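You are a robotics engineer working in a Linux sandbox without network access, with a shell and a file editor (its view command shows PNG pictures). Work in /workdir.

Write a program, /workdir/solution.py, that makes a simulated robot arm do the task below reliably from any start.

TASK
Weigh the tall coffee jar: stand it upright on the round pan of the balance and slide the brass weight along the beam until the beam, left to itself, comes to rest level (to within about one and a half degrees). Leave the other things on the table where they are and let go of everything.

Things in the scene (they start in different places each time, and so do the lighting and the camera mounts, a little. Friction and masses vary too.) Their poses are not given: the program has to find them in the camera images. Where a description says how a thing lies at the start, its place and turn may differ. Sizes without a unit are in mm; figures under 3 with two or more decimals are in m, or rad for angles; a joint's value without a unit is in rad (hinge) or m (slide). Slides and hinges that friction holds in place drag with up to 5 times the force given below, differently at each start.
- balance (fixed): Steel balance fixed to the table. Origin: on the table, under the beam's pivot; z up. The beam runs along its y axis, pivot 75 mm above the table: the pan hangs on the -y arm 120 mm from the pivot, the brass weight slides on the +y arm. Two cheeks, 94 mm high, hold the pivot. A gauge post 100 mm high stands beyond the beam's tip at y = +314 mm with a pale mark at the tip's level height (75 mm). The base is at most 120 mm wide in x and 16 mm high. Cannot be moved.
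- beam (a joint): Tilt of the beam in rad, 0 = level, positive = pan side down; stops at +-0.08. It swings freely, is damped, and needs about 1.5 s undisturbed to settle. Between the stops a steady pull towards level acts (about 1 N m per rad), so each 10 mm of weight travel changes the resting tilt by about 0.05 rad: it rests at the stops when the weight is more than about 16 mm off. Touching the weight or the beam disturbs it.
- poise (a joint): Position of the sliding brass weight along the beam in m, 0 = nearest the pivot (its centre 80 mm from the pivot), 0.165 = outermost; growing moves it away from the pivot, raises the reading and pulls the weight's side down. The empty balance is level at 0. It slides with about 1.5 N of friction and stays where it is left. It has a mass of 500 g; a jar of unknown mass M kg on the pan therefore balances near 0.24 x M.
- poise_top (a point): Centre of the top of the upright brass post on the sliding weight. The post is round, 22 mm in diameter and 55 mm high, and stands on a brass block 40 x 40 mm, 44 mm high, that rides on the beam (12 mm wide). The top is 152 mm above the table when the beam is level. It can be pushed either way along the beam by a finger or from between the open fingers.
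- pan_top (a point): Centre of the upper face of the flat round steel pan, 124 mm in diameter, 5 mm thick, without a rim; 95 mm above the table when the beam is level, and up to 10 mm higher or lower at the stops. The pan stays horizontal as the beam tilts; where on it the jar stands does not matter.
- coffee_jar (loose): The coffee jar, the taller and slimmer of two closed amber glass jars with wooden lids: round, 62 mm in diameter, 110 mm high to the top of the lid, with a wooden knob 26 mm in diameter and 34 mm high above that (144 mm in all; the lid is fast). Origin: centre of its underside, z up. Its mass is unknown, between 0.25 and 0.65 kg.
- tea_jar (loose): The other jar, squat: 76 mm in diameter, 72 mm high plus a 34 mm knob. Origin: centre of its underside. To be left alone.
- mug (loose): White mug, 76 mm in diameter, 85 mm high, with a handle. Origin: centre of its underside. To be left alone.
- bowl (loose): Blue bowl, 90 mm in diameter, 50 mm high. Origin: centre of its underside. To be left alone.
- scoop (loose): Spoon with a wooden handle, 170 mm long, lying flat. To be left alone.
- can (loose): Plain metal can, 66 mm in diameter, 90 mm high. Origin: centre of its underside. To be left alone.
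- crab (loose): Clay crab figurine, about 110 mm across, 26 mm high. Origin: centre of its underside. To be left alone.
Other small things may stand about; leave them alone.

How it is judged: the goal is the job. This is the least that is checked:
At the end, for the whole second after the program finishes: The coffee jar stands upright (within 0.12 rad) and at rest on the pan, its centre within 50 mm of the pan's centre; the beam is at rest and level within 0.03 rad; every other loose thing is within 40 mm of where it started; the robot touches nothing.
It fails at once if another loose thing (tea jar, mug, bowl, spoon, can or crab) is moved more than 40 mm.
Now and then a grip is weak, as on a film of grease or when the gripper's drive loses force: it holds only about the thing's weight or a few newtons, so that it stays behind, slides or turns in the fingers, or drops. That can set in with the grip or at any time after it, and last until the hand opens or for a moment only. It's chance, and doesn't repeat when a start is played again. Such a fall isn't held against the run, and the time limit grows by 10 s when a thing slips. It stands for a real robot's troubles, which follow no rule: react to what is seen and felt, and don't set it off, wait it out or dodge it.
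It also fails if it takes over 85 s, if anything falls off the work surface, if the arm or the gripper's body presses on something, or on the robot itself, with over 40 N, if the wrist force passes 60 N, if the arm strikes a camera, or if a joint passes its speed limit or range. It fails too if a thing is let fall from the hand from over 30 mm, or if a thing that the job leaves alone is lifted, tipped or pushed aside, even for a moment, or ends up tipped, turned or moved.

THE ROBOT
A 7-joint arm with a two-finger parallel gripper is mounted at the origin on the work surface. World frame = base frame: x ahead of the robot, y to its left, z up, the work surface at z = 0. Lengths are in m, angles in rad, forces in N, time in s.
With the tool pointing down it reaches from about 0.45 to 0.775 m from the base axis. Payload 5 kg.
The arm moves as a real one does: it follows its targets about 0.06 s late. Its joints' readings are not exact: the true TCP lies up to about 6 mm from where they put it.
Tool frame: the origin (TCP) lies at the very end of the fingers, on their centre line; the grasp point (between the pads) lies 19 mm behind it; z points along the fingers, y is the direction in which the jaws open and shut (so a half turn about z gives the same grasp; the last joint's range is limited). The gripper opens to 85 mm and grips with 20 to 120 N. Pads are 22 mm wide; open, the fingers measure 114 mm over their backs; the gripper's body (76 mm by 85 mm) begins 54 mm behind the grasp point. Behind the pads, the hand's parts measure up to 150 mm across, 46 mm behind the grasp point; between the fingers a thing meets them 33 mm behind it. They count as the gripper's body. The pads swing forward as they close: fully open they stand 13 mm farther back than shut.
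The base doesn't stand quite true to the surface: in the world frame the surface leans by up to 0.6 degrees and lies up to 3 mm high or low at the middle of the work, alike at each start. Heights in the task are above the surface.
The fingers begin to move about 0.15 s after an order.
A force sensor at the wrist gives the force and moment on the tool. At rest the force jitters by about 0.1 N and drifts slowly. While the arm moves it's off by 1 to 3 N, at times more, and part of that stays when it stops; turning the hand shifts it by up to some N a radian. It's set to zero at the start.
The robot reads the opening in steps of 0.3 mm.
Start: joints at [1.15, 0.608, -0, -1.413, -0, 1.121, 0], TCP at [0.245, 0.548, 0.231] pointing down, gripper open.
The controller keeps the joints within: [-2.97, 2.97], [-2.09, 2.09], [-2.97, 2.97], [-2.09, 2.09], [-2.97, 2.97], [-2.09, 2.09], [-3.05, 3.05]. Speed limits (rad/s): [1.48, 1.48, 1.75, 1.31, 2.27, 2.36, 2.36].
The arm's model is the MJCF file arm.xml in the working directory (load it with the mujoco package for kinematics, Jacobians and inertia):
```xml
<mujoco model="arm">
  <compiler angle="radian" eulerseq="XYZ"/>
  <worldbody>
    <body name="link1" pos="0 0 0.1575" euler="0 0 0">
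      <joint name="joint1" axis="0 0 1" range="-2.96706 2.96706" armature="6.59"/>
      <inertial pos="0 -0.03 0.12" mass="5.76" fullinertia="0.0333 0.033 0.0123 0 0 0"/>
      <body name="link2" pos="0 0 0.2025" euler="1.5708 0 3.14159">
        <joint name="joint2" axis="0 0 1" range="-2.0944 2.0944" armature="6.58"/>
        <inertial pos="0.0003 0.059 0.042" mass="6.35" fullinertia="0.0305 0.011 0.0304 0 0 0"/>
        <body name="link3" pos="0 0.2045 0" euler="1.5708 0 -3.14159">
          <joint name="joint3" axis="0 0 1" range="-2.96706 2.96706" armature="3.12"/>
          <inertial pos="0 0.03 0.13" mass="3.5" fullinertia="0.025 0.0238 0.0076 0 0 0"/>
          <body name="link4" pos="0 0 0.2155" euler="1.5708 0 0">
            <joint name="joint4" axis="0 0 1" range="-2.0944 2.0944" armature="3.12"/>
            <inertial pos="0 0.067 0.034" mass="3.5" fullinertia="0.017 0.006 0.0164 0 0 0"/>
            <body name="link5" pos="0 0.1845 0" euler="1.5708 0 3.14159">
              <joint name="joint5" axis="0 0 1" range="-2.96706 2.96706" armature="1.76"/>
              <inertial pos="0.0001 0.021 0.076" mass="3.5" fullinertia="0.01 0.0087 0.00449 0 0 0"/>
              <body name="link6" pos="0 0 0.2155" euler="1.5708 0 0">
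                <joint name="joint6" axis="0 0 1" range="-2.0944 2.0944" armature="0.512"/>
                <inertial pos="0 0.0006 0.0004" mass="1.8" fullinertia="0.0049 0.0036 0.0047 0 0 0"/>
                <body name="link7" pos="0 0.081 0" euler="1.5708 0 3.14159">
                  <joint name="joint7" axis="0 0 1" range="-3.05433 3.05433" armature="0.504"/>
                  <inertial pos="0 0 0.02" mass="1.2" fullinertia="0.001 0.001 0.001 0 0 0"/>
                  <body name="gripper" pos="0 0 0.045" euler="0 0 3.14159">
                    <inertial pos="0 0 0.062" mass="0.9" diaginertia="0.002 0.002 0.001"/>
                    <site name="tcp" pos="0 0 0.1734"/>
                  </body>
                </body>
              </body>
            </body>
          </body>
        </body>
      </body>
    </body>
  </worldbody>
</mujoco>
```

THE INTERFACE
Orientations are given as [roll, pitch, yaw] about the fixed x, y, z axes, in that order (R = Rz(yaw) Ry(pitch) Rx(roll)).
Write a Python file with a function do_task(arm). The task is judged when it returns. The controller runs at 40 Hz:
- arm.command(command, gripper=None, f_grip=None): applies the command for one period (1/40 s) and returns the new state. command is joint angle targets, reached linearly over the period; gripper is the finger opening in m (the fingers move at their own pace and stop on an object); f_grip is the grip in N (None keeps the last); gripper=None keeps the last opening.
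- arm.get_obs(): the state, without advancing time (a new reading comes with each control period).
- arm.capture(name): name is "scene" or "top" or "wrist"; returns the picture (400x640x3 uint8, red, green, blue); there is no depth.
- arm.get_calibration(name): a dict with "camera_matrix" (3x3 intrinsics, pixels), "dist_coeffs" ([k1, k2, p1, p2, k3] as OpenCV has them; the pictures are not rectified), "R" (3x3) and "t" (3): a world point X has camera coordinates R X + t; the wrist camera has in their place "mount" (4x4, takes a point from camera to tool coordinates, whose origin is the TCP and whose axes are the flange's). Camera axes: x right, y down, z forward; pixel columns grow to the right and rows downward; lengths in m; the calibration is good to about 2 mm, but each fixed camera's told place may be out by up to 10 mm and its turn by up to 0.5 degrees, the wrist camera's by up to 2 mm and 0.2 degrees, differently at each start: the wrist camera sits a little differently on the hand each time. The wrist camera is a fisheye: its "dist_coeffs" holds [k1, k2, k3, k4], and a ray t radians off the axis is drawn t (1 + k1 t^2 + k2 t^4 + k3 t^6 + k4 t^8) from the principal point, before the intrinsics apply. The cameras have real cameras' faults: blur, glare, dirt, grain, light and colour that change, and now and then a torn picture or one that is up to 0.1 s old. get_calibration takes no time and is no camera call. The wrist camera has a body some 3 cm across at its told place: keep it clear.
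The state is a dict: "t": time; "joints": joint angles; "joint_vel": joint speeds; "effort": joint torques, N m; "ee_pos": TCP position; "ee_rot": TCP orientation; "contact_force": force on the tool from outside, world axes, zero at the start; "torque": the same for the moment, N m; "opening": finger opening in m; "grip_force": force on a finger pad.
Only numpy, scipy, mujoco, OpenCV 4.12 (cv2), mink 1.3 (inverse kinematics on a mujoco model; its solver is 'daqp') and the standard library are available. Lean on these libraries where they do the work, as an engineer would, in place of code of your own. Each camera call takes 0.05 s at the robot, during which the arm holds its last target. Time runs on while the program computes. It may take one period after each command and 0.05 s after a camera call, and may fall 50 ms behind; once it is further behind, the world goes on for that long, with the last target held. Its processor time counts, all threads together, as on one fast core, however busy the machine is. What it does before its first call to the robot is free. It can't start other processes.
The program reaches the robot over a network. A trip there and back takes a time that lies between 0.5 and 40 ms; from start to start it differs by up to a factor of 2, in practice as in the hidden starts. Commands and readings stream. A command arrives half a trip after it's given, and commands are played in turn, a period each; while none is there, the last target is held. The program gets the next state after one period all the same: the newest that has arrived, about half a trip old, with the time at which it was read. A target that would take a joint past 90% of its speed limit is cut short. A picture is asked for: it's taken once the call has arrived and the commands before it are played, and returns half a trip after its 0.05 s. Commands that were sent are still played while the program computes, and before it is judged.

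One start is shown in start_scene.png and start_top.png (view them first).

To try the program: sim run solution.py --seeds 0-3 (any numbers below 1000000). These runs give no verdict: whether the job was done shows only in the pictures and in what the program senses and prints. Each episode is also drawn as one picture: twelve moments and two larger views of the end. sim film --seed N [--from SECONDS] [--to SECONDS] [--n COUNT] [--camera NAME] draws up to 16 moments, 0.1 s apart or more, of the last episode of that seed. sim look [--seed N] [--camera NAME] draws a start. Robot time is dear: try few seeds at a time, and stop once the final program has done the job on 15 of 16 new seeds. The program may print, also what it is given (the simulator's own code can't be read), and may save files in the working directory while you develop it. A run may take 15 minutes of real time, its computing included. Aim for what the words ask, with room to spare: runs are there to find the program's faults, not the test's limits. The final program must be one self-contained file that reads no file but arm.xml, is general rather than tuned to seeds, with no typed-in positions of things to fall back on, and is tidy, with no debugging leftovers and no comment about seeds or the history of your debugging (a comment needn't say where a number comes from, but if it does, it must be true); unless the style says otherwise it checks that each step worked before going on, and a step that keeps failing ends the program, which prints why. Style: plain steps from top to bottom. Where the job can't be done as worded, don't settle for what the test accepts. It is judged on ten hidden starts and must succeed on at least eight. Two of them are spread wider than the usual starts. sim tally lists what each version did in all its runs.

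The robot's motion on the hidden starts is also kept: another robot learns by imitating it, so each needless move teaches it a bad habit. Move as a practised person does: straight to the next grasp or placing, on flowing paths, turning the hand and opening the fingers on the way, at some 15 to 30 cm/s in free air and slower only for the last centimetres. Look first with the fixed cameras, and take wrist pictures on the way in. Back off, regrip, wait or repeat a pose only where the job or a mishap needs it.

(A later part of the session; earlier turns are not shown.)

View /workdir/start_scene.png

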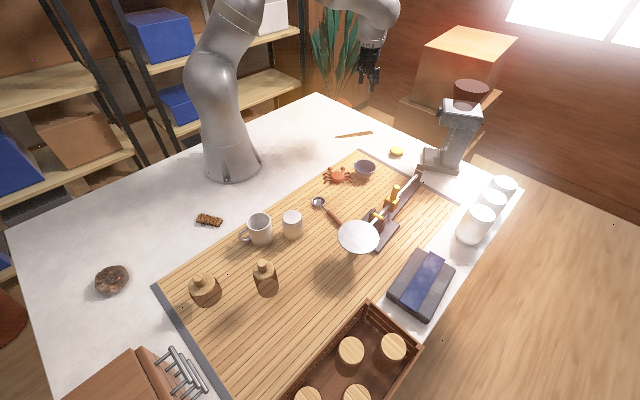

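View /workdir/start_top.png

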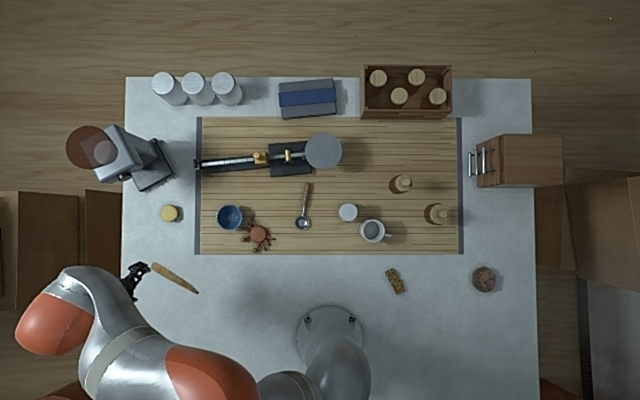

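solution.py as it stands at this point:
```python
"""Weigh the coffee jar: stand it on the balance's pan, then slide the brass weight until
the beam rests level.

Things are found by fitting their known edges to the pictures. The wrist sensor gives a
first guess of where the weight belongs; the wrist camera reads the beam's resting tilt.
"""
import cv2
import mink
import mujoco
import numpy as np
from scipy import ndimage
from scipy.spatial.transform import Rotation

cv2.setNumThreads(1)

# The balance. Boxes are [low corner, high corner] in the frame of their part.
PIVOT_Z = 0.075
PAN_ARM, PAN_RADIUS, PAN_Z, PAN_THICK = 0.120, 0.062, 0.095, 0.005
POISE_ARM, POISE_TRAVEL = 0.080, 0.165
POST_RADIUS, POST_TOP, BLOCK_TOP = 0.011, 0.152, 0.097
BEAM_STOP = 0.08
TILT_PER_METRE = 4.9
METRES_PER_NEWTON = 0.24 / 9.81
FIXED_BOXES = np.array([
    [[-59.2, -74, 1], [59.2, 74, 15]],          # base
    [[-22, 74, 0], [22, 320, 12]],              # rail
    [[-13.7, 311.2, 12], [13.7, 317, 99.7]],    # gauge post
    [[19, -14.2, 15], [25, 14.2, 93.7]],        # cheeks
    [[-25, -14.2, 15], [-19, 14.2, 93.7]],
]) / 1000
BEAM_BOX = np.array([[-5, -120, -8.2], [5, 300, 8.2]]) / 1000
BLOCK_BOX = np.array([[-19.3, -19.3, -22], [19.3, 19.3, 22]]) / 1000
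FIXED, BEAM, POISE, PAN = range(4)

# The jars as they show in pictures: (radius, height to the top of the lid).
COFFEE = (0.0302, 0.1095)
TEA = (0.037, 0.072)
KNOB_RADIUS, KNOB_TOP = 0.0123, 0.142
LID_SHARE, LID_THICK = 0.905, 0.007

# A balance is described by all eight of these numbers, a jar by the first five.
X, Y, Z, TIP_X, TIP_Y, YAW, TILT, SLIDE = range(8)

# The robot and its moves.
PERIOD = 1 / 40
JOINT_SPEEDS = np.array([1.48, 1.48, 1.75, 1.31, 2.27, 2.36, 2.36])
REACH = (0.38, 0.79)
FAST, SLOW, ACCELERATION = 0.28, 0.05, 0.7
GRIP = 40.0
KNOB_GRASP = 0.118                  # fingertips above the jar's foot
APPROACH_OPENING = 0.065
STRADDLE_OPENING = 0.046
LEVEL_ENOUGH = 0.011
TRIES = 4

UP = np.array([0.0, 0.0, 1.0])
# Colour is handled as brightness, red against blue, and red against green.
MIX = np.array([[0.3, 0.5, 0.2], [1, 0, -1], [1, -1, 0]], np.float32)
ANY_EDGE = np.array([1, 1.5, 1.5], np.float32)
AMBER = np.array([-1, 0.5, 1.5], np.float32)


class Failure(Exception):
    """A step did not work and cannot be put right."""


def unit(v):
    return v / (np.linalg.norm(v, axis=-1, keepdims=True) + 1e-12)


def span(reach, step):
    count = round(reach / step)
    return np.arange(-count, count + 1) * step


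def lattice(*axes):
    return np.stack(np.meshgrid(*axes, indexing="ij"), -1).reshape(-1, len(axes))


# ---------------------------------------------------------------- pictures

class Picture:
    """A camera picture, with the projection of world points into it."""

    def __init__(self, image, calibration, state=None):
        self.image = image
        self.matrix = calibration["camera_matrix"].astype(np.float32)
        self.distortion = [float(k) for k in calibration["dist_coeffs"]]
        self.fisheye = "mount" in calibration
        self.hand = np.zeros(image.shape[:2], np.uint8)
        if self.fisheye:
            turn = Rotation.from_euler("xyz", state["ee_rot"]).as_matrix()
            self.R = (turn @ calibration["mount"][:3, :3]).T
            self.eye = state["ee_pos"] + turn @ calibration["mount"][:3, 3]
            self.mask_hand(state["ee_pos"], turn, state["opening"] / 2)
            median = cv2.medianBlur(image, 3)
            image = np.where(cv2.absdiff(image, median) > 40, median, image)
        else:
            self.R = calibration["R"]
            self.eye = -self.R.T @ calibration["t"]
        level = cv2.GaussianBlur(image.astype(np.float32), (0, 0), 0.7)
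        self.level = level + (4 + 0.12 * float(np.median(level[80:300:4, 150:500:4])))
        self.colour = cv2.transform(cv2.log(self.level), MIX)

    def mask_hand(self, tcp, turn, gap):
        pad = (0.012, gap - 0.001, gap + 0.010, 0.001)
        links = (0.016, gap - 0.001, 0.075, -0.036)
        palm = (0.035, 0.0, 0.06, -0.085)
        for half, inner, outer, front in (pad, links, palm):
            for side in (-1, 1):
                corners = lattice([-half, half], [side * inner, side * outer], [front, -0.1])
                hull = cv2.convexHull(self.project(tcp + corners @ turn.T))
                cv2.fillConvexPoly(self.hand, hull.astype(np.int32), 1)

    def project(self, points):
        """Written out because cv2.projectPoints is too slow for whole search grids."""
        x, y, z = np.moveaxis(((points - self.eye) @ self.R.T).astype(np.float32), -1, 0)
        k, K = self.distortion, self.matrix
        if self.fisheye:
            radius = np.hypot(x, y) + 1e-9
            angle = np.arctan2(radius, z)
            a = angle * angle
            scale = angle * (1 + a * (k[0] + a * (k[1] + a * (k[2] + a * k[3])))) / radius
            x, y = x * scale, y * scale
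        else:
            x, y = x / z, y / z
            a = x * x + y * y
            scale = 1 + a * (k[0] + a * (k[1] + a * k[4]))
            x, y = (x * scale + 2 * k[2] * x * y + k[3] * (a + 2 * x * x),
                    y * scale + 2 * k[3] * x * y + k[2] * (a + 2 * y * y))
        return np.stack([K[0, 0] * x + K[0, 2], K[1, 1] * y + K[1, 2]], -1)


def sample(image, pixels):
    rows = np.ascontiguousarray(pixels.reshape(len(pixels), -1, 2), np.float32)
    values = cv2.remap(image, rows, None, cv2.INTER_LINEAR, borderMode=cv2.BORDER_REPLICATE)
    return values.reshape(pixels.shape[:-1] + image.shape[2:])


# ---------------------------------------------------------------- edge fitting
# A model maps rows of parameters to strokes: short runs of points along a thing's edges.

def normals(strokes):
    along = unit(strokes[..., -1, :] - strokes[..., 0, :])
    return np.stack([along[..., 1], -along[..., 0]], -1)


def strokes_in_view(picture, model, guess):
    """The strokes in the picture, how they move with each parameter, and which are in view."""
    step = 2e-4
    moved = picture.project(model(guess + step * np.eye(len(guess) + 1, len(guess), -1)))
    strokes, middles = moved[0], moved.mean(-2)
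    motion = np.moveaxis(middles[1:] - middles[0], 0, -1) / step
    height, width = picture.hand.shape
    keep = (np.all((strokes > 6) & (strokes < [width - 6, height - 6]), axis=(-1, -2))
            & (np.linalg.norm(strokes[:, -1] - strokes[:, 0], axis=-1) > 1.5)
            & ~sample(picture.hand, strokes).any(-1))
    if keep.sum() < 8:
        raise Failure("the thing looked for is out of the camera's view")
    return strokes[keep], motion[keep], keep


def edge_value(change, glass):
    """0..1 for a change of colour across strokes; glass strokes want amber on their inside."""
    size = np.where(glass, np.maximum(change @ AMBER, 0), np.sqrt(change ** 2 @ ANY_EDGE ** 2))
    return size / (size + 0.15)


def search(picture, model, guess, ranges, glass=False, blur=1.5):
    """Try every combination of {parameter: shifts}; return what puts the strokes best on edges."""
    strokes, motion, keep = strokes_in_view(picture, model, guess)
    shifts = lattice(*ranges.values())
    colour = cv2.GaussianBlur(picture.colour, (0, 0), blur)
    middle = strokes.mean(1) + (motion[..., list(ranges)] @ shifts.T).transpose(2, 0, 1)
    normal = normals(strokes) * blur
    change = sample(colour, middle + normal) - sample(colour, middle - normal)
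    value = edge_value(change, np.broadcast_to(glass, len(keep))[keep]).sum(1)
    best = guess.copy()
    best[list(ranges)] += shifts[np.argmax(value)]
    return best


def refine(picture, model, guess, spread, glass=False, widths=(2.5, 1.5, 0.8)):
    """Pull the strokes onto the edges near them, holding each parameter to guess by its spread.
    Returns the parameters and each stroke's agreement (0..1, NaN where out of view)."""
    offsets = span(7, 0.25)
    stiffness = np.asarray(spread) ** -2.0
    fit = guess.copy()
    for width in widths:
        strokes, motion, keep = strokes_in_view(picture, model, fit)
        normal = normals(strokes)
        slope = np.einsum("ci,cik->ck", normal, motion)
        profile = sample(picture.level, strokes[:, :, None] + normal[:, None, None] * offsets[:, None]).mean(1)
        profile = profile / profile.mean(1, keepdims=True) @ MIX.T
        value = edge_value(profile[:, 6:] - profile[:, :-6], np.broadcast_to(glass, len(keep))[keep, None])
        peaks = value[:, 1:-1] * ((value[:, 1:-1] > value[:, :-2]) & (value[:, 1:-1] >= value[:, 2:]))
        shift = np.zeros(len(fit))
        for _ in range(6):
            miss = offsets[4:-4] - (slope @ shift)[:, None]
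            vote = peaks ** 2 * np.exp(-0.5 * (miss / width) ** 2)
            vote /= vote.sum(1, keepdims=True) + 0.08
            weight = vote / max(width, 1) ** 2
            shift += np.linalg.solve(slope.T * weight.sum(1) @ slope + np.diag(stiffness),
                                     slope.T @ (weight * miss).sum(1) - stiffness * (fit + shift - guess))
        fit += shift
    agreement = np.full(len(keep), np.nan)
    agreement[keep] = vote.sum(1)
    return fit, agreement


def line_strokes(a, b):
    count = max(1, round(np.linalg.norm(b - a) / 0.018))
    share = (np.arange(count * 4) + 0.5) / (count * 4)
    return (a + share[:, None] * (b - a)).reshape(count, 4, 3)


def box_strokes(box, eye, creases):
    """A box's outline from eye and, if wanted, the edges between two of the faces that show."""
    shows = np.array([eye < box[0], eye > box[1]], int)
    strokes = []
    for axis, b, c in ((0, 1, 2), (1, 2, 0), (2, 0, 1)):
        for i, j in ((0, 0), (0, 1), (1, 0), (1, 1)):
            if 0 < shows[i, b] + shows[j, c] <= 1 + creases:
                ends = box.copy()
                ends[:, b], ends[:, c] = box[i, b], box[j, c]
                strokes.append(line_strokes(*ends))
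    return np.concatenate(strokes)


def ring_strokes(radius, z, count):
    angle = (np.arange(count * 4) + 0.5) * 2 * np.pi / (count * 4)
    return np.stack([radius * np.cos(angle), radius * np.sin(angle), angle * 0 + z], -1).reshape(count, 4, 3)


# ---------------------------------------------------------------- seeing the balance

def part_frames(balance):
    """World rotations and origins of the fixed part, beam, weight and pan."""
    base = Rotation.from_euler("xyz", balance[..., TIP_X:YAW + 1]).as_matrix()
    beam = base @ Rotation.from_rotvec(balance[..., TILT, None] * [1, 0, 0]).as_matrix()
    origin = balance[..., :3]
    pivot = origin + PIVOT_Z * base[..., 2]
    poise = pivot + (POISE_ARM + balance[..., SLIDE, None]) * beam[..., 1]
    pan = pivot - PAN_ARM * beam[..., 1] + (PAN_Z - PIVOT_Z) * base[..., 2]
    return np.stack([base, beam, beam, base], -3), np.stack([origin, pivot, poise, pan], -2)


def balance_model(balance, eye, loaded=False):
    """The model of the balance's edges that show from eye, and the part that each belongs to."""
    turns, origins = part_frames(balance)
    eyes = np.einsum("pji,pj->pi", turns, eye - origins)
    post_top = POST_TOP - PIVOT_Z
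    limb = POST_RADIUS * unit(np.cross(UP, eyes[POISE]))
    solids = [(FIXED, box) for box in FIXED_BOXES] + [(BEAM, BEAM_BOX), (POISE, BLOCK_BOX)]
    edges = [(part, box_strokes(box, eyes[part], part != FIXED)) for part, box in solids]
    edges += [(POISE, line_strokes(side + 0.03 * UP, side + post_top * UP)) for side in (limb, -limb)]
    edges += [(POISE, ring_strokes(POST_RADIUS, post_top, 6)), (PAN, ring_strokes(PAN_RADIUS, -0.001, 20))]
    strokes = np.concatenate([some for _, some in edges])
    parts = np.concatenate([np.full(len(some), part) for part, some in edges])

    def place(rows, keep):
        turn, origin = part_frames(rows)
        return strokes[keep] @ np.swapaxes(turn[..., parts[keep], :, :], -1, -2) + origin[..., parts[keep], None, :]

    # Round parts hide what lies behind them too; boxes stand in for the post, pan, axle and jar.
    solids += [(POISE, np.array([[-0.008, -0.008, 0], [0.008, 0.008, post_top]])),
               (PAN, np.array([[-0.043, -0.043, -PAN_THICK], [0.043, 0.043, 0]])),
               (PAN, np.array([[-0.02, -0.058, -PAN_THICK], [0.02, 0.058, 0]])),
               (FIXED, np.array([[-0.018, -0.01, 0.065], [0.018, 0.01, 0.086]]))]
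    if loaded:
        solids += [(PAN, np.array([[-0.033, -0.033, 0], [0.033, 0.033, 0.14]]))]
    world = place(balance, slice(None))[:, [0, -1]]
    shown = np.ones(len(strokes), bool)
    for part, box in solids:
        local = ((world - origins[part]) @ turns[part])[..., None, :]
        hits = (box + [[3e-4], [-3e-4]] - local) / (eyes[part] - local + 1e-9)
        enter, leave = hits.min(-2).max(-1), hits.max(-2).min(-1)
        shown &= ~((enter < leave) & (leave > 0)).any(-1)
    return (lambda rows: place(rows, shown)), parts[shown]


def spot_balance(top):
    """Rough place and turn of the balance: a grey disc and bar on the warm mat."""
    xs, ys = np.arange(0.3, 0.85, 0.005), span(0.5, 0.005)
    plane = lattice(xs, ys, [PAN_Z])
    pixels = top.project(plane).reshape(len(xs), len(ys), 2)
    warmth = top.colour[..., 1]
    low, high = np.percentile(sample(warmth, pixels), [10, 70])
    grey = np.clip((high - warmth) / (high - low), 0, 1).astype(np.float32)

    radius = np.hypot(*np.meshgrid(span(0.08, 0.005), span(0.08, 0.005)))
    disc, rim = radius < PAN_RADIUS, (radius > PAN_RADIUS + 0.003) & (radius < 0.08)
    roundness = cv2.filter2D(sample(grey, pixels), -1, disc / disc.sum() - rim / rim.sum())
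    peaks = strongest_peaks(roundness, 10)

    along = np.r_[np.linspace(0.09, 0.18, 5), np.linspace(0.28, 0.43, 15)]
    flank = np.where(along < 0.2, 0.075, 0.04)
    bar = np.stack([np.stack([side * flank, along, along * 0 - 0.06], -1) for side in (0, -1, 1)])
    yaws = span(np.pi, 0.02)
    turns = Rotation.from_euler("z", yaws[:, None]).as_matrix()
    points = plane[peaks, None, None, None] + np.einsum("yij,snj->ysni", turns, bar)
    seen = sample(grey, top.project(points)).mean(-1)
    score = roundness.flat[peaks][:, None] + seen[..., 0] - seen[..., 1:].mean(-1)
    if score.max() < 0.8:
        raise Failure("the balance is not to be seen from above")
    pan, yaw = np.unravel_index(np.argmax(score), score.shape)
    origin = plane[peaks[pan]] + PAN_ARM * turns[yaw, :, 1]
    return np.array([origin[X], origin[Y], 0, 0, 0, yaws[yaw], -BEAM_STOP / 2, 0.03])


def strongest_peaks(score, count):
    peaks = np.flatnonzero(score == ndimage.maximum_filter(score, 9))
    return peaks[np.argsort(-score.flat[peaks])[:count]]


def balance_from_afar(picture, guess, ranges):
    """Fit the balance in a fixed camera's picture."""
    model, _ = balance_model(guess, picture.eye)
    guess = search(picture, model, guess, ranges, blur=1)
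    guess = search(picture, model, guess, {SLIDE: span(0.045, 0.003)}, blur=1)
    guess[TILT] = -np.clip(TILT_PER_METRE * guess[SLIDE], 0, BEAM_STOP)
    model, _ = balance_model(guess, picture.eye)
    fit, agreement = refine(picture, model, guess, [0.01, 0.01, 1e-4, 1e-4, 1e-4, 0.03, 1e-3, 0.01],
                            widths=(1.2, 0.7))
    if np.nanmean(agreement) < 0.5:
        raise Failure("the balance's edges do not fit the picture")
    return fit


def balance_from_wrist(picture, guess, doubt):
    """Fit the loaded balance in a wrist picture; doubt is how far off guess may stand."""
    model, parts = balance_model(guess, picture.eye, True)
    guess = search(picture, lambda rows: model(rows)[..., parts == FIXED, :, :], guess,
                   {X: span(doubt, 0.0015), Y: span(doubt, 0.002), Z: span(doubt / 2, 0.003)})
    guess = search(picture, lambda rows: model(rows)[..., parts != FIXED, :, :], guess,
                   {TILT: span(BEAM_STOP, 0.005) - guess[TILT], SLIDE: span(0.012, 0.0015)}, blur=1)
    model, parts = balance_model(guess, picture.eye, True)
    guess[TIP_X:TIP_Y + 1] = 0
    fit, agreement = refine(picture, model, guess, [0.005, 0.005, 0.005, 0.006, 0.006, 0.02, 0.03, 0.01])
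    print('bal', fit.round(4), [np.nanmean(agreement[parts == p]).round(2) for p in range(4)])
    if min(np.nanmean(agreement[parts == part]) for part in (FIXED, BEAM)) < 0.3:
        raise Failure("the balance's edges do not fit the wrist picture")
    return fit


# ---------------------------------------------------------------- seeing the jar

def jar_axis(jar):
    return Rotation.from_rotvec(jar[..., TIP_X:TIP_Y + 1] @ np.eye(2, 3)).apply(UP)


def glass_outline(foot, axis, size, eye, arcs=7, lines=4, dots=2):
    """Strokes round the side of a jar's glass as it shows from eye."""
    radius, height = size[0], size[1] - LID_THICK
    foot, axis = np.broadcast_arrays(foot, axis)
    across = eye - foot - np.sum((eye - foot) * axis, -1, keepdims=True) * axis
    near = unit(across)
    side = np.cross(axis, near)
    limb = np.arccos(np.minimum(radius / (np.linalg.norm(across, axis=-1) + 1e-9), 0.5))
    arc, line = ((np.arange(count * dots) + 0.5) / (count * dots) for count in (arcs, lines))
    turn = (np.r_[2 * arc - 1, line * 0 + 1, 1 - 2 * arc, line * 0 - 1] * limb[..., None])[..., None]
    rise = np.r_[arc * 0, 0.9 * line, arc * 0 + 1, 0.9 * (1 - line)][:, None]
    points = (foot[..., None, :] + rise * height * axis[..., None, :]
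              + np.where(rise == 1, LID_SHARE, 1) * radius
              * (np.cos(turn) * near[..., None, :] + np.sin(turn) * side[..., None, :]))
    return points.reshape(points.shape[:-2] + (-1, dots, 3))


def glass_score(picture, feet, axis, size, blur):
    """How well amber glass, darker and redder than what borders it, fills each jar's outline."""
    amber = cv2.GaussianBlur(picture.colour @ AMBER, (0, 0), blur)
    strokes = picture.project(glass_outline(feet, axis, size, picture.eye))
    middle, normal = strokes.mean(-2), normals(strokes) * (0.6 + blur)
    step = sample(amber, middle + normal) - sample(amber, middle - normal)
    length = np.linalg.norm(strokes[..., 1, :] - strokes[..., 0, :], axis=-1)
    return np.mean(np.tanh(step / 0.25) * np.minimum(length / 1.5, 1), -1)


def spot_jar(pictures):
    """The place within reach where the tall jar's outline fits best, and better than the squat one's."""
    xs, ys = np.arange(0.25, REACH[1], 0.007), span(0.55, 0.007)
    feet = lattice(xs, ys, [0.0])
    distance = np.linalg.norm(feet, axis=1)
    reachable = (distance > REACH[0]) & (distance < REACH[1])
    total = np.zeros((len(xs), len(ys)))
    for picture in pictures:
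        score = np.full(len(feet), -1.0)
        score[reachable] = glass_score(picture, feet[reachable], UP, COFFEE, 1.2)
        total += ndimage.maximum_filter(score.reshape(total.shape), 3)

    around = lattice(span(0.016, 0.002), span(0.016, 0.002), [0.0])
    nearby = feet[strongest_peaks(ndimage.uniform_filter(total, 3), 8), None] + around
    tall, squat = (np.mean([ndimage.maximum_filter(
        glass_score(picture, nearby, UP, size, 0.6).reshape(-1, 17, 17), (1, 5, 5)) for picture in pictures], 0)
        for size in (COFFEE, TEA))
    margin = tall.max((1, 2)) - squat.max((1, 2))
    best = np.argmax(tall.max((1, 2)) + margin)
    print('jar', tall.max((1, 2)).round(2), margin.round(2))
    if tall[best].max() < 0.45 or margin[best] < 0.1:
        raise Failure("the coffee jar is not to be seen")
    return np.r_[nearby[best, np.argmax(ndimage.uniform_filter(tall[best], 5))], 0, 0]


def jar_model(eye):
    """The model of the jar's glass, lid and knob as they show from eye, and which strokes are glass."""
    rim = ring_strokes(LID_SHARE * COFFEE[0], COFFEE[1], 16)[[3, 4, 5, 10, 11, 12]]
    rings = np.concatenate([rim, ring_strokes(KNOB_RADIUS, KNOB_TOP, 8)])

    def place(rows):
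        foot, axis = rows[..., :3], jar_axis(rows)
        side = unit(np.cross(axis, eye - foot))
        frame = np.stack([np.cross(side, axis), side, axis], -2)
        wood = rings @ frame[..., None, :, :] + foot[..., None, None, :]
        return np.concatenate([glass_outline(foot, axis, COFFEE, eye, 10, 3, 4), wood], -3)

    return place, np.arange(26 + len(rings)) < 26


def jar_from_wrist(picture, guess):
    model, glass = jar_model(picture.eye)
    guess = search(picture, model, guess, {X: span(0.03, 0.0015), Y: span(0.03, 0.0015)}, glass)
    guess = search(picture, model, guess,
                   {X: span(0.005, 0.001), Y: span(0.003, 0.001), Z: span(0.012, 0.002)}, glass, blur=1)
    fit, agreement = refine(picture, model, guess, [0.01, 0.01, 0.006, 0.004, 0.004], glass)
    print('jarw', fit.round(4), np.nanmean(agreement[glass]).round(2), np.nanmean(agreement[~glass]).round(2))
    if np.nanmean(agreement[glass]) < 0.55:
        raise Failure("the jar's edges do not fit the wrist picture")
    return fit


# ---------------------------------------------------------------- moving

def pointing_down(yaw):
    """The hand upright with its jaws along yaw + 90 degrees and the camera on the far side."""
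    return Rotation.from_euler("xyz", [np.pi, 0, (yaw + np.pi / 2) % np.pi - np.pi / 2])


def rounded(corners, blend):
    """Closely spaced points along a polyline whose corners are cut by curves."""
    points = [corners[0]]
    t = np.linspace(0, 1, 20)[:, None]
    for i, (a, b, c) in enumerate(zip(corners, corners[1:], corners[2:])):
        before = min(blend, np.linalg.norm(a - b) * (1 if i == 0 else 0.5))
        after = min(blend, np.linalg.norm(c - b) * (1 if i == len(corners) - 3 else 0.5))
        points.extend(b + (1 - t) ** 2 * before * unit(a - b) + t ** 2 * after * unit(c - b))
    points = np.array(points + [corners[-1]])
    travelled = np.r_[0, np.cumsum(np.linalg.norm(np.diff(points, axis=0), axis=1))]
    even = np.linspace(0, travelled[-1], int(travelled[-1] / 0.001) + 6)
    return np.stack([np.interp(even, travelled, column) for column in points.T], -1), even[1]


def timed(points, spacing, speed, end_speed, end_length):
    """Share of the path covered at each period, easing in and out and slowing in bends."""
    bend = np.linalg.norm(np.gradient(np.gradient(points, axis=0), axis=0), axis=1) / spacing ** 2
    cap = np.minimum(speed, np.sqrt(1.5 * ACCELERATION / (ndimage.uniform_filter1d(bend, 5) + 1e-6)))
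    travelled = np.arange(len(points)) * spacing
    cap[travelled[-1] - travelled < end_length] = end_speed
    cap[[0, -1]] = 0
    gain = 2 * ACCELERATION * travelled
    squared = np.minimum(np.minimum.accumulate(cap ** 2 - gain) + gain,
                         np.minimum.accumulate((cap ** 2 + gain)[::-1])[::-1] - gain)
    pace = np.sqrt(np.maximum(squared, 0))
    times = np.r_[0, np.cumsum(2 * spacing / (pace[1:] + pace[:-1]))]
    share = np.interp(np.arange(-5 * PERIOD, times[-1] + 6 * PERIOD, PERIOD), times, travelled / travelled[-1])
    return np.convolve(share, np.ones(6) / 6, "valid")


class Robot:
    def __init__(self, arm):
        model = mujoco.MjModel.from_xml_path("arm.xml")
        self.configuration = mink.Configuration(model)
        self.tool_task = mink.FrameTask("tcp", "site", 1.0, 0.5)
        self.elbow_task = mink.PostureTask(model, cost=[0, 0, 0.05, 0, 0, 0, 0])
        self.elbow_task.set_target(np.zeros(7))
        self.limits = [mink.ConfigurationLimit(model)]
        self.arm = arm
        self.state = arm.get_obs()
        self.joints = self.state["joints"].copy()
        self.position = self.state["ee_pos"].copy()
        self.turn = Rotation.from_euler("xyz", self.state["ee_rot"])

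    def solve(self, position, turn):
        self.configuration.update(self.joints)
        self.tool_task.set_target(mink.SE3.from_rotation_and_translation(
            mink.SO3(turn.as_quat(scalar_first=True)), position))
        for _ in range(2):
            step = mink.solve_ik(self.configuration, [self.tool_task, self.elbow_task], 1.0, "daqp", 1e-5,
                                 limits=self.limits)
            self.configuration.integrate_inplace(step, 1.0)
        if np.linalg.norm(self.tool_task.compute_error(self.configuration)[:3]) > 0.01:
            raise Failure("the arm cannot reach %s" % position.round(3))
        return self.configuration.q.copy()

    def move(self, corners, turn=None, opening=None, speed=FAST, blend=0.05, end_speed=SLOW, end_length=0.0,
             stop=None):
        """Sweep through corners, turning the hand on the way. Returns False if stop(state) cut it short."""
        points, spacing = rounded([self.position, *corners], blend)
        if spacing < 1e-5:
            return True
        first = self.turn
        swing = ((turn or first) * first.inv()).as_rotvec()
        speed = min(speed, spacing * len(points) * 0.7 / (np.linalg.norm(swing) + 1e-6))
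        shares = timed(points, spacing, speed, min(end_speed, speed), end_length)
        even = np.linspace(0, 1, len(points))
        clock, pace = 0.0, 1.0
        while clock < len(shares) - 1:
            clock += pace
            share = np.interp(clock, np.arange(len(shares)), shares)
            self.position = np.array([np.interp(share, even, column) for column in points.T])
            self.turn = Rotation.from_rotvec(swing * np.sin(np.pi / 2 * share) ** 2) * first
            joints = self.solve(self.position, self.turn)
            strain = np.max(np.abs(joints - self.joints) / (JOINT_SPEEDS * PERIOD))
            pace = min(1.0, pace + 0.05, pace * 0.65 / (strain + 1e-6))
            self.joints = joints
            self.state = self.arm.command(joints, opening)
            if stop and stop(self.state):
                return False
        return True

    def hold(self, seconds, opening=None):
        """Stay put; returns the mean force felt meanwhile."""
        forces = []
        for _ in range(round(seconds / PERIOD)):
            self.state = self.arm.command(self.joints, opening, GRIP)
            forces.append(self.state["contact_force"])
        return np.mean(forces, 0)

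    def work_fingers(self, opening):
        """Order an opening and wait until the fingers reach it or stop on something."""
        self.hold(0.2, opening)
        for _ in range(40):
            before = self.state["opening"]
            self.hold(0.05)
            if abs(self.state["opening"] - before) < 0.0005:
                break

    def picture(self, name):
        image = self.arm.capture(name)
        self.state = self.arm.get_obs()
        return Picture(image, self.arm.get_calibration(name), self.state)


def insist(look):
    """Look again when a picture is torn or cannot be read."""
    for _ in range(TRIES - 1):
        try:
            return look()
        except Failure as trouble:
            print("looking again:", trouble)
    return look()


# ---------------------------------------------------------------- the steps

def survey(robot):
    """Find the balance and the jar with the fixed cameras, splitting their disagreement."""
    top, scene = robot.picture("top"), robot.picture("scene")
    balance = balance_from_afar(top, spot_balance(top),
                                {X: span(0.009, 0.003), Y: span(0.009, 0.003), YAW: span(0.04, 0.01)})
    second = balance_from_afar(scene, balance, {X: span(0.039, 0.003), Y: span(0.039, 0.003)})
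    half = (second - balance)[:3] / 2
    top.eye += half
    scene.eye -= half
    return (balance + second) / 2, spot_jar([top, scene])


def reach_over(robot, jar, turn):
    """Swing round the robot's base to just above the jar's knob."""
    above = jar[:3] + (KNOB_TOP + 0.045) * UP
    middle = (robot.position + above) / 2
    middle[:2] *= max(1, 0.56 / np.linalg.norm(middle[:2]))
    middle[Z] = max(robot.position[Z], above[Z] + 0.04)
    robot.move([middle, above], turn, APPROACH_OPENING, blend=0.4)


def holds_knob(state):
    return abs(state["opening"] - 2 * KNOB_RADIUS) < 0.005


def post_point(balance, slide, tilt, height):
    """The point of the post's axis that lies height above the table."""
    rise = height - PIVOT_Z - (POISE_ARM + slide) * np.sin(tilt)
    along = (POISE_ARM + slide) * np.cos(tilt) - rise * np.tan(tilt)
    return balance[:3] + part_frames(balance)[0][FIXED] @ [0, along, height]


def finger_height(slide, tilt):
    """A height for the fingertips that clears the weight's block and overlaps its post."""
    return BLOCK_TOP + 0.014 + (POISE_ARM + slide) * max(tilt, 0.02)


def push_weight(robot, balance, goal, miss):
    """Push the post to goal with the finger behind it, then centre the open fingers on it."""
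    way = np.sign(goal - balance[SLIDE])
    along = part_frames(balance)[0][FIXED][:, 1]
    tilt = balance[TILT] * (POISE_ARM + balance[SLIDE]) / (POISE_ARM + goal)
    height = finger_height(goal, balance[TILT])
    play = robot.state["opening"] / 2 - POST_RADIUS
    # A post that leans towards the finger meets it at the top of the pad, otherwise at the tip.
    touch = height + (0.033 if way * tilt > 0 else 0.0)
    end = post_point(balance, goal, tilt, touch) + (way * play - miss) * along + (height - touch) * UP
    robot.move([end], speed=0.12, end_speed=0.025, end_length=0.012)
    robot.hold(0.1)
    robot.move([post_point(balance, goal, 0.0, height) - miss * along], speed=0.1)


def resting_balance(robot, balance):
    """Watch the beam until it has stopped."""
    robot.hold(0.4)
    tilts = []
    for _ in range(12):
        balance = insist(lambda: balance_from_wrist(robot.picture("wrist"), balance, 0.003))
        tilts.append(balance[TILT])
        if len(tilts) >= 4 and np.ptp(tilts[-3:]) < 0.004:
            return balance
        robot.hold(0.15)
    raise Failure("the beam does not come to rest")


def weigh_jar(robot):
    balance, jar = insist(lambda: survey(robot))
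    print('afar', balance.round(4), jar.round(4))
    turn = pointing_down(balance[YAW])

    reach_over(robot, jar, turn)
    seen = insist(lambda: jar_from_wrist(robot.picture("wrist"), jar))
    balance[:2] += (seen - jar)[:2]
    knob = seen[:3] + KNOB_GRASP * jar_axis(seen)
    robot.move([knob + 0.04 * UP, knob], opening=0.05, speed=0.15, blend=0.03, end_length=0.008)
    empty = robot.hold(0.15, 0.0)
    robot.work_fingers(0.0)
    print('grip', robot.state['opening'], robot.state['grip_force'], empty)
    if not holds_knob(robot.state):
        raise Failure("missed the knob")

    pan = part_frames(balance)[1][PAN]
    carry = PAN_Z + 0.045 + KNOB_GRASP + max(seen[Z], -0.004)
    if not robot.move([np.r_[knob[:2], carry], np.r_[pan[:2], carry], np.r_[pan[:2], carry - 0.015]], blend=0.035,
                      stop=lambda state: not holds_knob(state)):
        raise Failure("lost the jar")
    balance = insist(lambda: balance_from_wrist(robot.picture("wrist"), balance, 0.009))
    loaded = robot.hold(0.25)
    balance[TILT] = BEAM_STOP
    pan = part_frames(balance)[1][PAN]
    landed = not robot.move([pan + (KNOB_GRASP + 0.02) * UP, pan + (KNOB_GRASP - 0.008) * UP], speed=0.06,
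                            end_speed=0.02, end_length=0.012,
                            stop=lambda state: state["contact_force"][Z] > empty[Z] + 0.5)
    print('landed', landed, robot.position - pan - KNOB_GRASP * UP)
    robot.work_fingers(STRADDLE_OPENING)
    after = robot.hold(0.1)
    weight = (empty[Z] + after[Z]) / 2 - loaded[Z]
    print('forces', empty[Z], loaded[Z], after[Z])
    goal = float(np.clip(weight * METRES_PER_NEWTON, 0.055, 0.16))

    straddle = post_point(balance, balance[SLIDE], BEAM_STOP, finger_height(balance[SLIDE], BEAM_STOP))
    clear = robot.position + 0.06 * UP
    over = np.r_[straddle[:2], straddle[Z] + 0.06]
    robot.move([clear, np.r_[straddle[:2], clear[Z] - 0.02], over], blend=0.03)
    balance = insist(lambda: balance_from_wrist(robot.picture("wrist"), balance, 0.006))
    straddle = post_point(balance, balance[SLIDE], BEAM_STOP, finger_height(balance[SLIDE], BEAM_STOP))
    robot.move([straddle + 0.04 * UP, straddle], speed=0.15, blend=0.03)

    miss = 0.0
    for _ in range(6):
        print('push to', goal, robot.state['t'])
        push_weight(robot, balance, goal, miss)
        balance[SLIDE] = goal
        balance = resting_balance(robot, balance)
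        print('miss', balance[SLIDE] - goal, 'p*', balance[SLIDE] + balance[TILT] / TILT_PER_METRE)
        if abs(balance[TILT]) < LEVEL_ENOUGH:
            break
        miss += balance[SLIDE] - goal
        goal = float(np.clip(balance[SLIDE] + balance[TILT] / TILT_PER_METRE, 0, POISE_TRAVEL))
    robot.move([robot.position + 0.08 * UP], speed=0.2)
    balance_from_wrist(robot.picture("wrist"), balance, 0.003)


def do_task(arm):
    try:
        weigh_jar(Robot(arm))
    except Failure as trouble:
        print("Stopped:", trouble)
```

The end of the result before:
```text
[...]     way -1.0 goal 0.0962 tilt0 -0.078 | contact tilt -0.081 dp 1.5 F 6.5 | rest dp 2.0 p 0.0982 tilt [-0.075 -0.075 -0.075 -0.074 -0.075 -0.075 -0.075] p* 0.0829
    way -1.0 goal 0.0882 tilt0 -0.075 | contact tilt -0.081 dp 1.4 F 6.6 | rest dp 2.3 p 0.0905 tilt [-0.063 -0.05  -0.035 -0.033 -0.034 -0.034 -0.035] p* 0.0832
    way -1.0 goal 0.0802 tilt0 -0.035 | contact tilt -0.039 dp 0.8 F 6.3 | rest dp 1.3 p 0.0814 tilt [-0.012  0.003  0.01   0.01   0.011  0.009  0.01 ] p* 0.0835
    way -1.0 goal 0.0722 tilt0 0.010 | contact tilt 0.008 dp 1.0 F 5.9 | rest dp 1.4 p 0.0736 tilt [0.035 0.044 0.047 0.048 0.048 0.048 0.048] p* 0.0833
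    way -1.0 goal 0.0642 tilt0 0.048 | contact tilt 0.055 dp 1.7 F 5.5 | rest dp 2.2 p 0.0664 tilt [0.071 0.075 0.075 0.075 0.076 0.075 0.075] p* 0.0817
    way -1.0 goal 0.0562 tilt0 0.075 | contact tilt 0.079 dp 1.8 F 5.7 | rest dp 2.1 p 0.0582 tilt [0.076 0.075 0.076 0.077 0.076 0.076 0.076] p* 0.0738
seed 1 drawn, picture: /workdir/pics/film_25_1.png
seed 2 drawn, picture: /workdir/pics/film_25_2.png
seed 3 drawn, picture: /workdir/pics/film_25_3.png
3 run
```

```bash
cd /workdir; rm data/s_*; python - <<'E'
s=open('solution.py').read()
s=s.replace("KNOB_GRASP = 0.118 ","KNOB_GRASP = 0.120 ")
s=s.replace("LEVEL_ENOUGH = 0.011\n","""GIVE = 0.001                        # how far a finger yields when it pushes the weight
TILT_BIAS = -0.003                  # the mean of the wrist camera's readings at the two stops
LEVEL_ENOUGH = 0.012
""")
s=s.replace('''def unit(v):''','''class Slip(Exception):
    """The jar is not in the hand, or not where it was put."""


def unit(v):''')
# braking
s=s.replace('''        clock, pace = 0.0, 1.0
        while clock < len(shares) - 1:
            clock += pace
            share = np.interp(clock, np.arange(len(shares)), shares)
            self.position = np.array([np.interp(share, even, column) for column in points.T])
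''','''        clock, pace, stopping = 0.0, 1.0, False
        while clock < len(shares) - 1 and pace > 0:
            clock += pace
            share = np.interp(clock, np.arange(len(shares)), shares)
            before, self.position = self.position, np.array([np.interp(share, even, column) for column in points.T])
''')
s=s.replace('''            pace = min(1.0, pace + 0.05, pace * 0.65 / (strain + 1e-6))
            self.joints = joints
            self.state = self.arm.command(joints, opening)
            if stop and stop(self.state):
                return False
        return True
''','''            self.joints = joints
            self.state = self.arm.command(joints, opening)
            stopping = stopping or (stop is not None and stop(self.state))
            if stopping:
                pace *= 1 - BRAKING * PERIOD ** 2 / (np.linalg.norm(self.position - before) + 1e-9)
            else:
                pace = min(1.0, pace + 0.05, pace * 0.65 / (strain + 1e-6))
        return not stopping
''')
s=s.replace("FAST, SLOW, ACCELERATION = 0.28, 0.05, 0.7","FAST, SLOW = 0.28, 0.05\nACCELERATION, BRAKING = 0.7, 2.5")
s=s.replace('''        self.turn = Rotation.from_euler("xyz", self.state["ee_rot"])
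''','''        self.turn = Rotation.from_euler("xyz", self.state["ee_rot"])
        self.home = self.position.copy()
''')
a=s.index("def spot_jar"); b=s.index("def jar_model")
s=s[:a]+'''def spot_jar(pictures, xs, ys, z, axis=UP, count=8):
    """Where in a patch the tall jar's outline fits best, and better than the squat one's.
    Returns a mark for the match, and the jar."""
    feet = lattice(xs, ys, [z])
    distance = np.linalg.norm((feet + KNOB_GRASP * axis)[:, :2], axis=1)
    reachable = (distance > REACH[0]) & (distance < REACH[1])
    total = np.zeros((len(xs), len(ys)))
    for picture in pictures:
        score = np.full(len(feet), -1.0)
        score[reachable] = glass_score(picture, feet[reachable], axis, COFFEE, 1.2)
        total += ndimage.maximum_filter(score.reshape(total.shape), 3)

    around = lattice(span(0.016, 0.002), span(0.016, 0.002), [0.0])
    nearby = feet[strongest_peaks(ndimage.uniform_filter(total, 3), count), None] + around
    tall, squat = (np.mean([ndimage.maximum_filter(
        glass_score(picture, nearby, axis, size, 0.6).reshape(-1, 17, 17), (1, 5, 5)) for picture in pictures], 0)
        for size in (COFFEE, TEA))
    marks = 2 * tall.max((1, 2)) - squat.max((1, 2))
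    best = np.argmax(marks)
    print('jar', np.sort(marks)[::-1][:3].round(2))
    foot = nearby[best, np.argmax(ndimage.uniform_filter(tall[best], 5))]
    return marks[best], np.r_[foot, np.cross(UP, axis)[:2] * np.pi / 2]


'''+s[b:]
a=s.index("def jar_from_wrist"); b=s.index("# ---------------------------------------------------------------- moving")
s=s[:a]+'''def jar_from_wrist(picture, guess, doubt=0.03, heights=span(0.01, 0.002)):
    """Fit the jar in a wrist picture, up to doubt beside guess and at one of heights above it."""
    model, glass = jar_model(picture.eye)
    fit = search(picture, model, guess, {X: span(doubt, 0.0015), Y: span(doubt, 0.0015)}, glass)
    fit = search(picture, model, fit, {X: span(0.005, 0.001), Y: span(0.003, 0.001), Z: heights}, glass, blur=1)
    fit, agreement = refine(picture, model, fit, [0.01, 0.01, 0.004, 0.004, 0.004], glass)
    print('jarw', fit.round(4), np.nanmean(agreement[glass]).round(2), np.nanmean(agreement[~glass]).round(2))
    if not np.nanmean(agreement[glass]) > 0.62:
        raise Failure("the jar's edges do not fit the wrist picture")
    return fit


'''+s[b:]
a=s.index("# ---------------------------------------------------------------- the steps")
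s=s[:a]+'''# ---------------------------------------------------------------- the jar

def survey(robot, fallen=False):
    """Find the balance and the jar with the fixed cameras, splitting their disagreement."""
    top, scene = robot.picture("top"), robot.picture("scene")
    first = balance_from_afar(top, spot_balance(top),
                              {X: span(0.009, 0.003), Y: span(0.009, 0.003), YAW: span(0.04, 0.01)})
    second = balance_from_afar(scene, first, {X: span(0.039, 0.003), Y: span(0.039, 0.003)})
    balance = (first + second) / 2
    top.eye += (balance - first)[:3]
    scene.eye += (balance - second)[:3]

    xs, ys = np.arange(0.25, REACH[1], 0.007), span(0.55, 0.007)
    found = [spot_jar([top, scene], xs, ys, 0.0)]
    if fallen:
        pan, patch = sunk_pan(balance), span(PAN_RADIUS, 0.007)
        found.append(spot_jar([top, scene], pan[X] + patch, pan[Y] + patch, pan[Z], count=2))
    mark, jar = max(found, key=lambda pair: pair[0])
    if mark < 0.7:
        raise Failure("the coffee jar is not to be seen standing within reach")
    return balance, jar


def sunk_pan(balance):
    """The centre of the pan's face when the jar has pressed it down to the stop."""
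    return part_frames(np.r_[balance[:TILT], BEAM_STOP, 0])[1][PAN]


def swing_to(robot, place, turn=None):
    """Go round the robot's base, above everything on the table, with the fingers opening."""
    middle = (robot.position + place) / 2
    if np.linalg.norm(place - robot.position) > 0.3:
        middle[:2] *= max(1, 0.56 / np.linalg.norm(middle[:2]))
        middle[Z] = max(robot.position[Z], place[Z]) + 0.01
    robot.move([middle, place], turn, APPROACH_OPENING, blend=0.4)


def holds_knob(state):
    return abs(state["opening"] - 2 * KNOB_RADIUS) < 0.004


def grasp(robot, jar):
    """Come down round the knob and close; returns the force felt with the hand still empty."""
    knob = jar[:3] + KNOB_GRASP * UP
    if not robot.move([knob + 0.04 * UP, knob], opening=0.05, speed=0.15, blend=0.03, end_length=0.008,
                      stop=pressed_from(robot.state["contact_force"], 10)):
        raise Slip("the fingers struck something on the way to the knob")
    empty = robot.hold(0.15, 0.0)
    robot.work_fingers(0.0)
    if not holds_knob(robot.state):
        raise Slip("the fingers did not close on the knob")
    return empty


def pressed_from(force, newtons):
    """A test for the hand being pushed up by newtons more than force."""
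    return lambda state: state["contact_force"][Z] > force[Z] + newtons


def carry_to_pan(robot, balance):
    """Lift the jar clear of everything and bring it to just above the pan."""
    over = sunk_pan(balance) + (0.055 + KNOB_GRASP) * UP
    if not robot.move([np.r_[robot.position[:2], over[Z]], over, over - 0.012 * UP], blend=0.035,
                      stop=lambda state: not holds_knob(state)):
        raise Slip("the jar slid out of the fingers")


def stand_on_pan(robot, balance, empty):
    """Weigh the jar in the hand, lower it until the pan is on its stop and let go.
    Returns the balance as seen from here and the jar's weight."""
    def look():
        picture = robot.picture("wrist")
        if not holds_knob(robot.state):
            raise Slip("the jar slid out of the fingers above the pan")
        hanging = np.r_[robot.position - KNOB_GRASP * UP, 0, 0]
        return (balance_from_wrist(picture, balance, 0.009),
                jar_from_wrist(picture, hanging, 0.003, np.arange(-0.026, 0.008, 0.002)))

    balance, jar = insist(look)
    loaded = robot.hold(0.2)
    end = robot.position + sunk_pan(balance) - jar[:3]
    print('hang', robot.position - jar[:3])
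    landed = pressed_from(empty, 2.5)
    if robot.move([end + 0.02 * UP, end - 0.01 * UP], speed=0.06, end_speed=0.02, end_length=0.016,
                  stop=lambda state: landed(state) or not holds_knob(state)):
        raise Failure("the jar met no pan where one was seen")
    print('landed', robot.position - end)
    if not holds_knob(robot.state):
        raise Slip("the jar slid out of the fingers on the way down")
    robot.work_fingers(STRADDLE_OPENING)
    released = robot.hold(0.05)
    print('forces', empty[Z], loaded[Z], released[Z])
    return balance, (empty[Z] + released[Z]) / 2 - loaded[Z]


def stands_on_pan(jar, balance):
    offset = jar[:3] - sunk_pan(balance)
    return np.linalg.norm(offset[:2]) < 0.035 and abs(offset[Z]) < 0.03


def find_again(robot, balance):
    """After a slip: look under the hand, and failing that step aside for the fixed cameras."""
    robot.move([np.r_[robot.position[:2], max(robot.position[Z] + 0.03, KNOB_TOP + 0.045)]],
               opening=APPROACH_OPENING)
    robot.hold(0.3)
    pan = sunk_pan(balance)
    floor = pan[Z] if np.linalg.norm((robot.position - pan)[:2]) < PAN_RADIUS else 0.0
    try:
        return balance, jar_from_wrist(robot.picture("wrist"), np.r_[robot.position[:2], floor, 0, 0])
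    except Failure:
        swing_to(robot, robot.home)
        return insist(lambda: survey(robot, fallen=True))


# ---------------------------------------------------------------- the weight

def post_point(balance, slide, tilt, height):
    """The point of the post's axis that lies height above the table."""
    rise = height - PIVOT_Z - (POISE_ARM + slide) * np.sin(tilt)
    along = (POISE_ARM + slide) * np.cos(tilt) - rise * np.tan(tilt)
    return balance[:3] + part_frames(balance)[0][FIXED] @ [0, along, height]


def finger_height(slide, tilt):
    """A height for the fingertips that clears the weight's block and overlaps its post."""
    return BLOCK_TOP + 0.014 + (POISE_ARM + slide) * max(tilt, 0.02)


def straddle_point(balance):
    return post_point(balance, balance[SLIDE], BEAM_STOP, finger_height(balance[SLIDE], BEAM_STOP))


def go_over_post(robot, balance):
    """Rise off the knob, cross to the brass post and see that the jar stands on the pan."""
    over = straddle_point(balance) + 0.065 * UP
    clear = np.r_[robot.position[:2], max(robot.position[Z], sunk_pan(balance)[Z] + KNOB_TOP + 0.028)]
    robot.move([clear, np.r_[over[:2], clear[Z] - 0.02], over], opening=STRADDLE_OPENING, blend=0.03)
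    balance = insist(lambda: balance_from_wrist(robot.picture("wrist"), balance, 0.009))
    try:
        insist(lambda: jar_from_wrist(robot.picture("wrist"), np.r_[sunk_pan(balance), 0, 0]))
    except Failure:
        raise Slip("the jar does not stand on the pan") from None
    return balance


def push_weight(robot, balance, goal, miss):
    """Push the post to goal with the finger behind it, then centre the open fingers on it.
    miss is how far beyond their goal earlier pushes have left the weight."""
    way, tilt = np.sign(goal - balance[SLIDE]), balance[TILT]
    along = part_frames(balance)[0][FIXED][:, 1]
    height = finger_height(goal, tilt)
    play = robot.state["opening"] / 2 - POST_RADIUS + GIVE
    # A post that leans towards the finger meets it at the top of the pad, otherwise at the tip.
    touch = height + (0.033 if way * tilt > 0 else 0.0)
    end = post_point(balance, goal, tilt, touch) + (way * play - miss) * along + (height - touch) * UP
    rest = robot.state["contact_force"]
    if not robot.move([end], speed=0.15, end_speed=0.03, end_length=0.008,
                      stop=lambda state: np.linalg.norm(state["contact_force"] - rest) > 25):
        raise Failure("the brass weight does not slide")
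    robot.hold(0.05)
    robot.move([post_point(balance, goal, 0.0, height) - miss * along], speed=0.1)


def resting_balance(robot, balance):
    """Watch the beam, touched by nothing, until it has stopped."""
    robot.hold(0.35)
    seen = []
    for _ in range(15):
        seen.append(insist(lambda: balance_from_wrist(robot.picture("wrist"), balance, 0.003)))
        if len(seen) >= 3 and np.ptp(seen[-3:], axis=0)[TILT] < 0.005:
            balance = np.mean(seen[-2:], axis=0)
            balance[TILT] -= TILT_BIAS
            return balance
        robot.hold(0.1)
    raise Failure("the beam does not come to rest")


def level_beam(robot, balance, weight):
    """Slide the brass weight to where the jar's weight puts it, then correct by the resting tilt."""
    balance[TILT] = BEAM_STOP
    goal = np.clip(weight * METRES_PER_NEWTON, 0.06, 0.156)
    miss = 0.0
    for _ in range(8):
        push_weight(robot, balance, goal, miss)
        balance[SLIDE] = goal
        balance = resting_balance(robot, balance)
        print("weight at %.1f mm, beam rests at %+.3f rad" % (1000 * balance[SLIDE], balance[TILT]), 'goal', goal, robot.state['t'])
        if abs(balance[TILT]) < LEVEL_ENOUGH:
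            return balance
        miss = np.clip(miss + balance[SLIDE] - goal, -0.004, 0.004)
        on_stop = abs(balance[TILT]) > BEAM_STOP - 0.007
        step = balance[TILT] / TILT_PER_METRE * (1.6 if on_stop else 1.0)
        goal = np.clip(balance[SLIDE] + step, 0, POISE_TRAVEL - 0.002)
    raise Failure("the beam does not come level")


# ---------------------------------------------------------------- the job

def weigh_jar(robot):
    balance, jar = insist(lambda: survey(robot))
    print('afar', balance.round(4), jar.round(4))
    turn = pointing_down(balance[YAW])
    weight = 0.45 * 9.81    # the middle of the jar's range, until the wrist has weighed it

    for _ in range(TRIES):
        try:
            if not stands_on_pan(jar, balance):
                swing_to(robot, jar[:3] + (KNOB_TOP + 0.045) * UP, turn)
                seen = insist(lambda: jar_from_wrist(robot.picture("wrist"), jar))
                balance[:2] += (seen - jar)[:2]
                empty = grasp(robot, seen)
                carry_to_pan(robot, balance)
                balance, weight = stand_on_pan(robot, balance, empty)
            balance = go_over_post(robot, balance)
            break
        except Slip as mishap:
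            print("Mishap:", mishap, robot.state['t'])
            balance, jar = find_again(robot, balance)
    else:
        raise Failure("the jar keeps slipping")

    straddle = straddle_point(balance)
    robot.move([straddle + 0.04 * UP, straddle], speed=0.15, blend=0.03)
    try:
        balance = level_beam(robot, balance, weight)
    finally:
        robot.move([robot.position + 0.07 * UP], speed=0.2)
    print("The jar weighs %.0f g." % (1000 * (balance[SLIDE] + balance[TILT] / TILT_PER_METRE) / 0.24))


def do_task(arm):
    try:
        weigh_jar(Robot(arm))
    except Failure as trouble:
        print("Stopped:", trouble)
'''
open('solution.py','w').write(s)
E
cat > mk.sh <<'E'
cat solution.py wrap_tail.py > dev.py
# forced drop: the wrapper opens the fingers a while after the first grip
cat solution.py wrap_tail.py - > drop.py <<'F'
_c=_Log.command
def _cmd(s,c,gripper=None,f_grip=None):
    if not hasattr(s,'t0'):
        s.t0=None; s.n=0; s.delay=DLO+(DHI-DLO)*(abs(s.a.get_calibration('top')['t'][1])*1e5%1)
    if s.log and s.t0 is None and s.log[-1]['grip_force']>30: s.t0=s.log[-1]['t']
    if s.t0 and s.log[-1]['t']>s.t0+s.delay and s.n<9:
        s.n+=1
        if s.n==1: print('DROP at',s.log[-1]['t'],s.log[-1]['ee_pos'].round(3))
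        gripper=0.032 if s.n<9 else 0.0
    return _c(s,c,gripper,f_grip)
_Log.command=_cmd
F
echo "DLO,DHI=${1:-0.5},${2:-1.6}" >> drop.py
E
sh mk.sh; rm data/r_*22823* 2>/dev/null; sim run dev.py --seeds 8-11 | grep -v '^    bal '
```

```text
seed 8: ran (21.72 s, 0.32 s of it while the program computed)
  peaks (forces smoothed over 0.04 s; joint_speed as a share of its limit): {'wrist_N': 27.31, 'joint_speed': 0.57}
  printed:
    data/r_1799221013_2760.pkl
    jar [1.37 0.68 0.62]
    afar [ 0.5573  0.0436 -0.     -0.      0.      0.0265 -0.0719  0.0144] [ 0.642 -0.222  0.     0.     0.   ]
    jarw [ 0.6297 -0.2192 -0.0035 -0.0039  0.0021] 0.81 0.72
    jarw [ 0.5497 -0.0719  0.1369 -0.0036 -0.0004] 0.81 0.48
    hang [-0.00147193 -0.00119131  0.11145795]
    landed [ 0.00023923 -0.00006651  0.00579115]
    forces 0.0923576149328109 -2.9968940012174876 0.21004279871839293
    jarw [ 0.5458 -0.0734  0.0847 -0.0037  0.003 ] 0.75 0.6
    weight at 78.7 mm, beam rests at -0.024 rad goal 0.07701759530380646 13.9417
    weight at 71.0 mm, beam rests at +0.017 rad goal 0.073810190295953 15.8
    weight at 77.3 mm, beam rests at -0.017 rad goal 0.07447498312187263 17.6167
    weight at 72.5 mm, beam rests at +0.009 rad goal 0.07377095579712518 19.425
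    The jar weighs 310 g.
seed 9: ran (17.05 s, 0.32 s of it while the program computed)
  peaks (forces smoothed over 0.04 s; joint_speed as a share of its limit): {'wrist_N': 18.5, 'joint_speed': 0.46}
  printed:
    data/r_1799221013_1768.pkl
    jar [1.44 0.52 0.5 ]
    afar [ 0.6776 -0.0454 -0.      0.      0.      0.0264 -0.0799  0.0342] [ 0.556 -0.422  0.     0.     0.   ]
    jarw [ 0.5469 -0.4261 -0.0026 -0.0023  0.0026] 0.83 0.66
    jarw [ 0.6748 -0.1688  0.1307 -0.0012  0.0009] 0.76 0.65
    hang [-0.00315661 -0.00032551  0.11768653]
    landed [0.00014771 0.00018854 0.00487784]
    forces -0.19866295772856457 -3.557413220877028 0.012553056079047022
    jarw [ 0.6709 -0.1747  0.0832 -0.0028  0.0033] 0.78 0.65
    weight at 84.1 mm, beam rests at -0.007 rad goal 0.08475494238659985 14.75
    The jar weighs 344 g.
seed 10: ran (18.99 s, 0.32 s of it while the program computed)
  peaks (forces smoothed over 0.04 s; joint_speed as a share of its limit): {'wrist_N': 16.03, 'joint_speed': 0.42}
  printed:
    data/r_1799221013_2029.pkl
    jar [1.37 0.77 0.56]
    afar [ 0.6038  0.0095  0.      0.     -0.     -0.2381 -0.0651  0.012 ] [ 0.558 -0.392  0.     0.     0.   ]
    jarw [ 0.5505 -0.3936 -0.0049 -0.0023  0.0014] 0.84 0.74
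    jarw [ 0.5699 -0.1069  0.1344 -0.0027  0.0005] 0.82 0.47
    hang [-0.00172899 -0.00152052  0.11397501]
    landed [0.00014599 0.00022789 0.00370727]
    forces 0.11912667736113876 -2.8891359801525764 -0.015198571711574557
    jarw [ 0.5674 -0.1134  0.0827 -0.0032  0.0035] 0.77 0.61
    weight at 73.2 mm, beam rests at +0.023 rad goal 0.07195351762635739 14.8333
    weight at 77.2 mm, beam rests at +0.004 rad goal 0.0778431393001976 16.6833
    The jar weighs 325 g.
seed 11: ran (16.41 s, 0.33 s of it while the program computed)
  peaks (forces smoothed over 0.04 s; joint_speed as a share of its limit): {'wrist_N': 19.4, 'joint_speed': 0.4}
  printed:
    data/r_1799221013_9353.pkl
    jar [1.19 0.51 0.44]
    afar [ 0.5463  0.0079 -0.     -0.      0.      0.0696 -0.0801  0.0323] [ 0.46  -0.247  0.     0.     0.   ]
    jarw [ 0.4598 -0.2449 -0.0027 -0.0024  0.0022] 0.82 0.64
    jarw [ 0.5551 -0.109   0.1336 -0.0019  0.0012] 0.82 0.68
    hang [-0.00067146 -0.00027263  0.11481775]
    landed [0.00007485 0.00005495 0.0041216 ]
    forces 0.1546662701200475 -5.283793249377356 0.06593911069903986
    jarw [ 0.5536 -0.1139  0.0823 -0.003   0.004 ] 0.8 0.66
    weight at 133.4 mm, beam rests at +0.009 rad goal 0.1319656499030434 14.1
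    The jar weighs 563 g.
seed 8 drawn, picture: /workdir/pics/film_29_8.png
seed 9 drawn, picture: /workdir/pics/film_29_9.png
seed 10 drawn, picture: /workdir/pics/film_29_10.png
seed 11 drawn, picture: /workdir/pics/film_29_11.png
4 run
```

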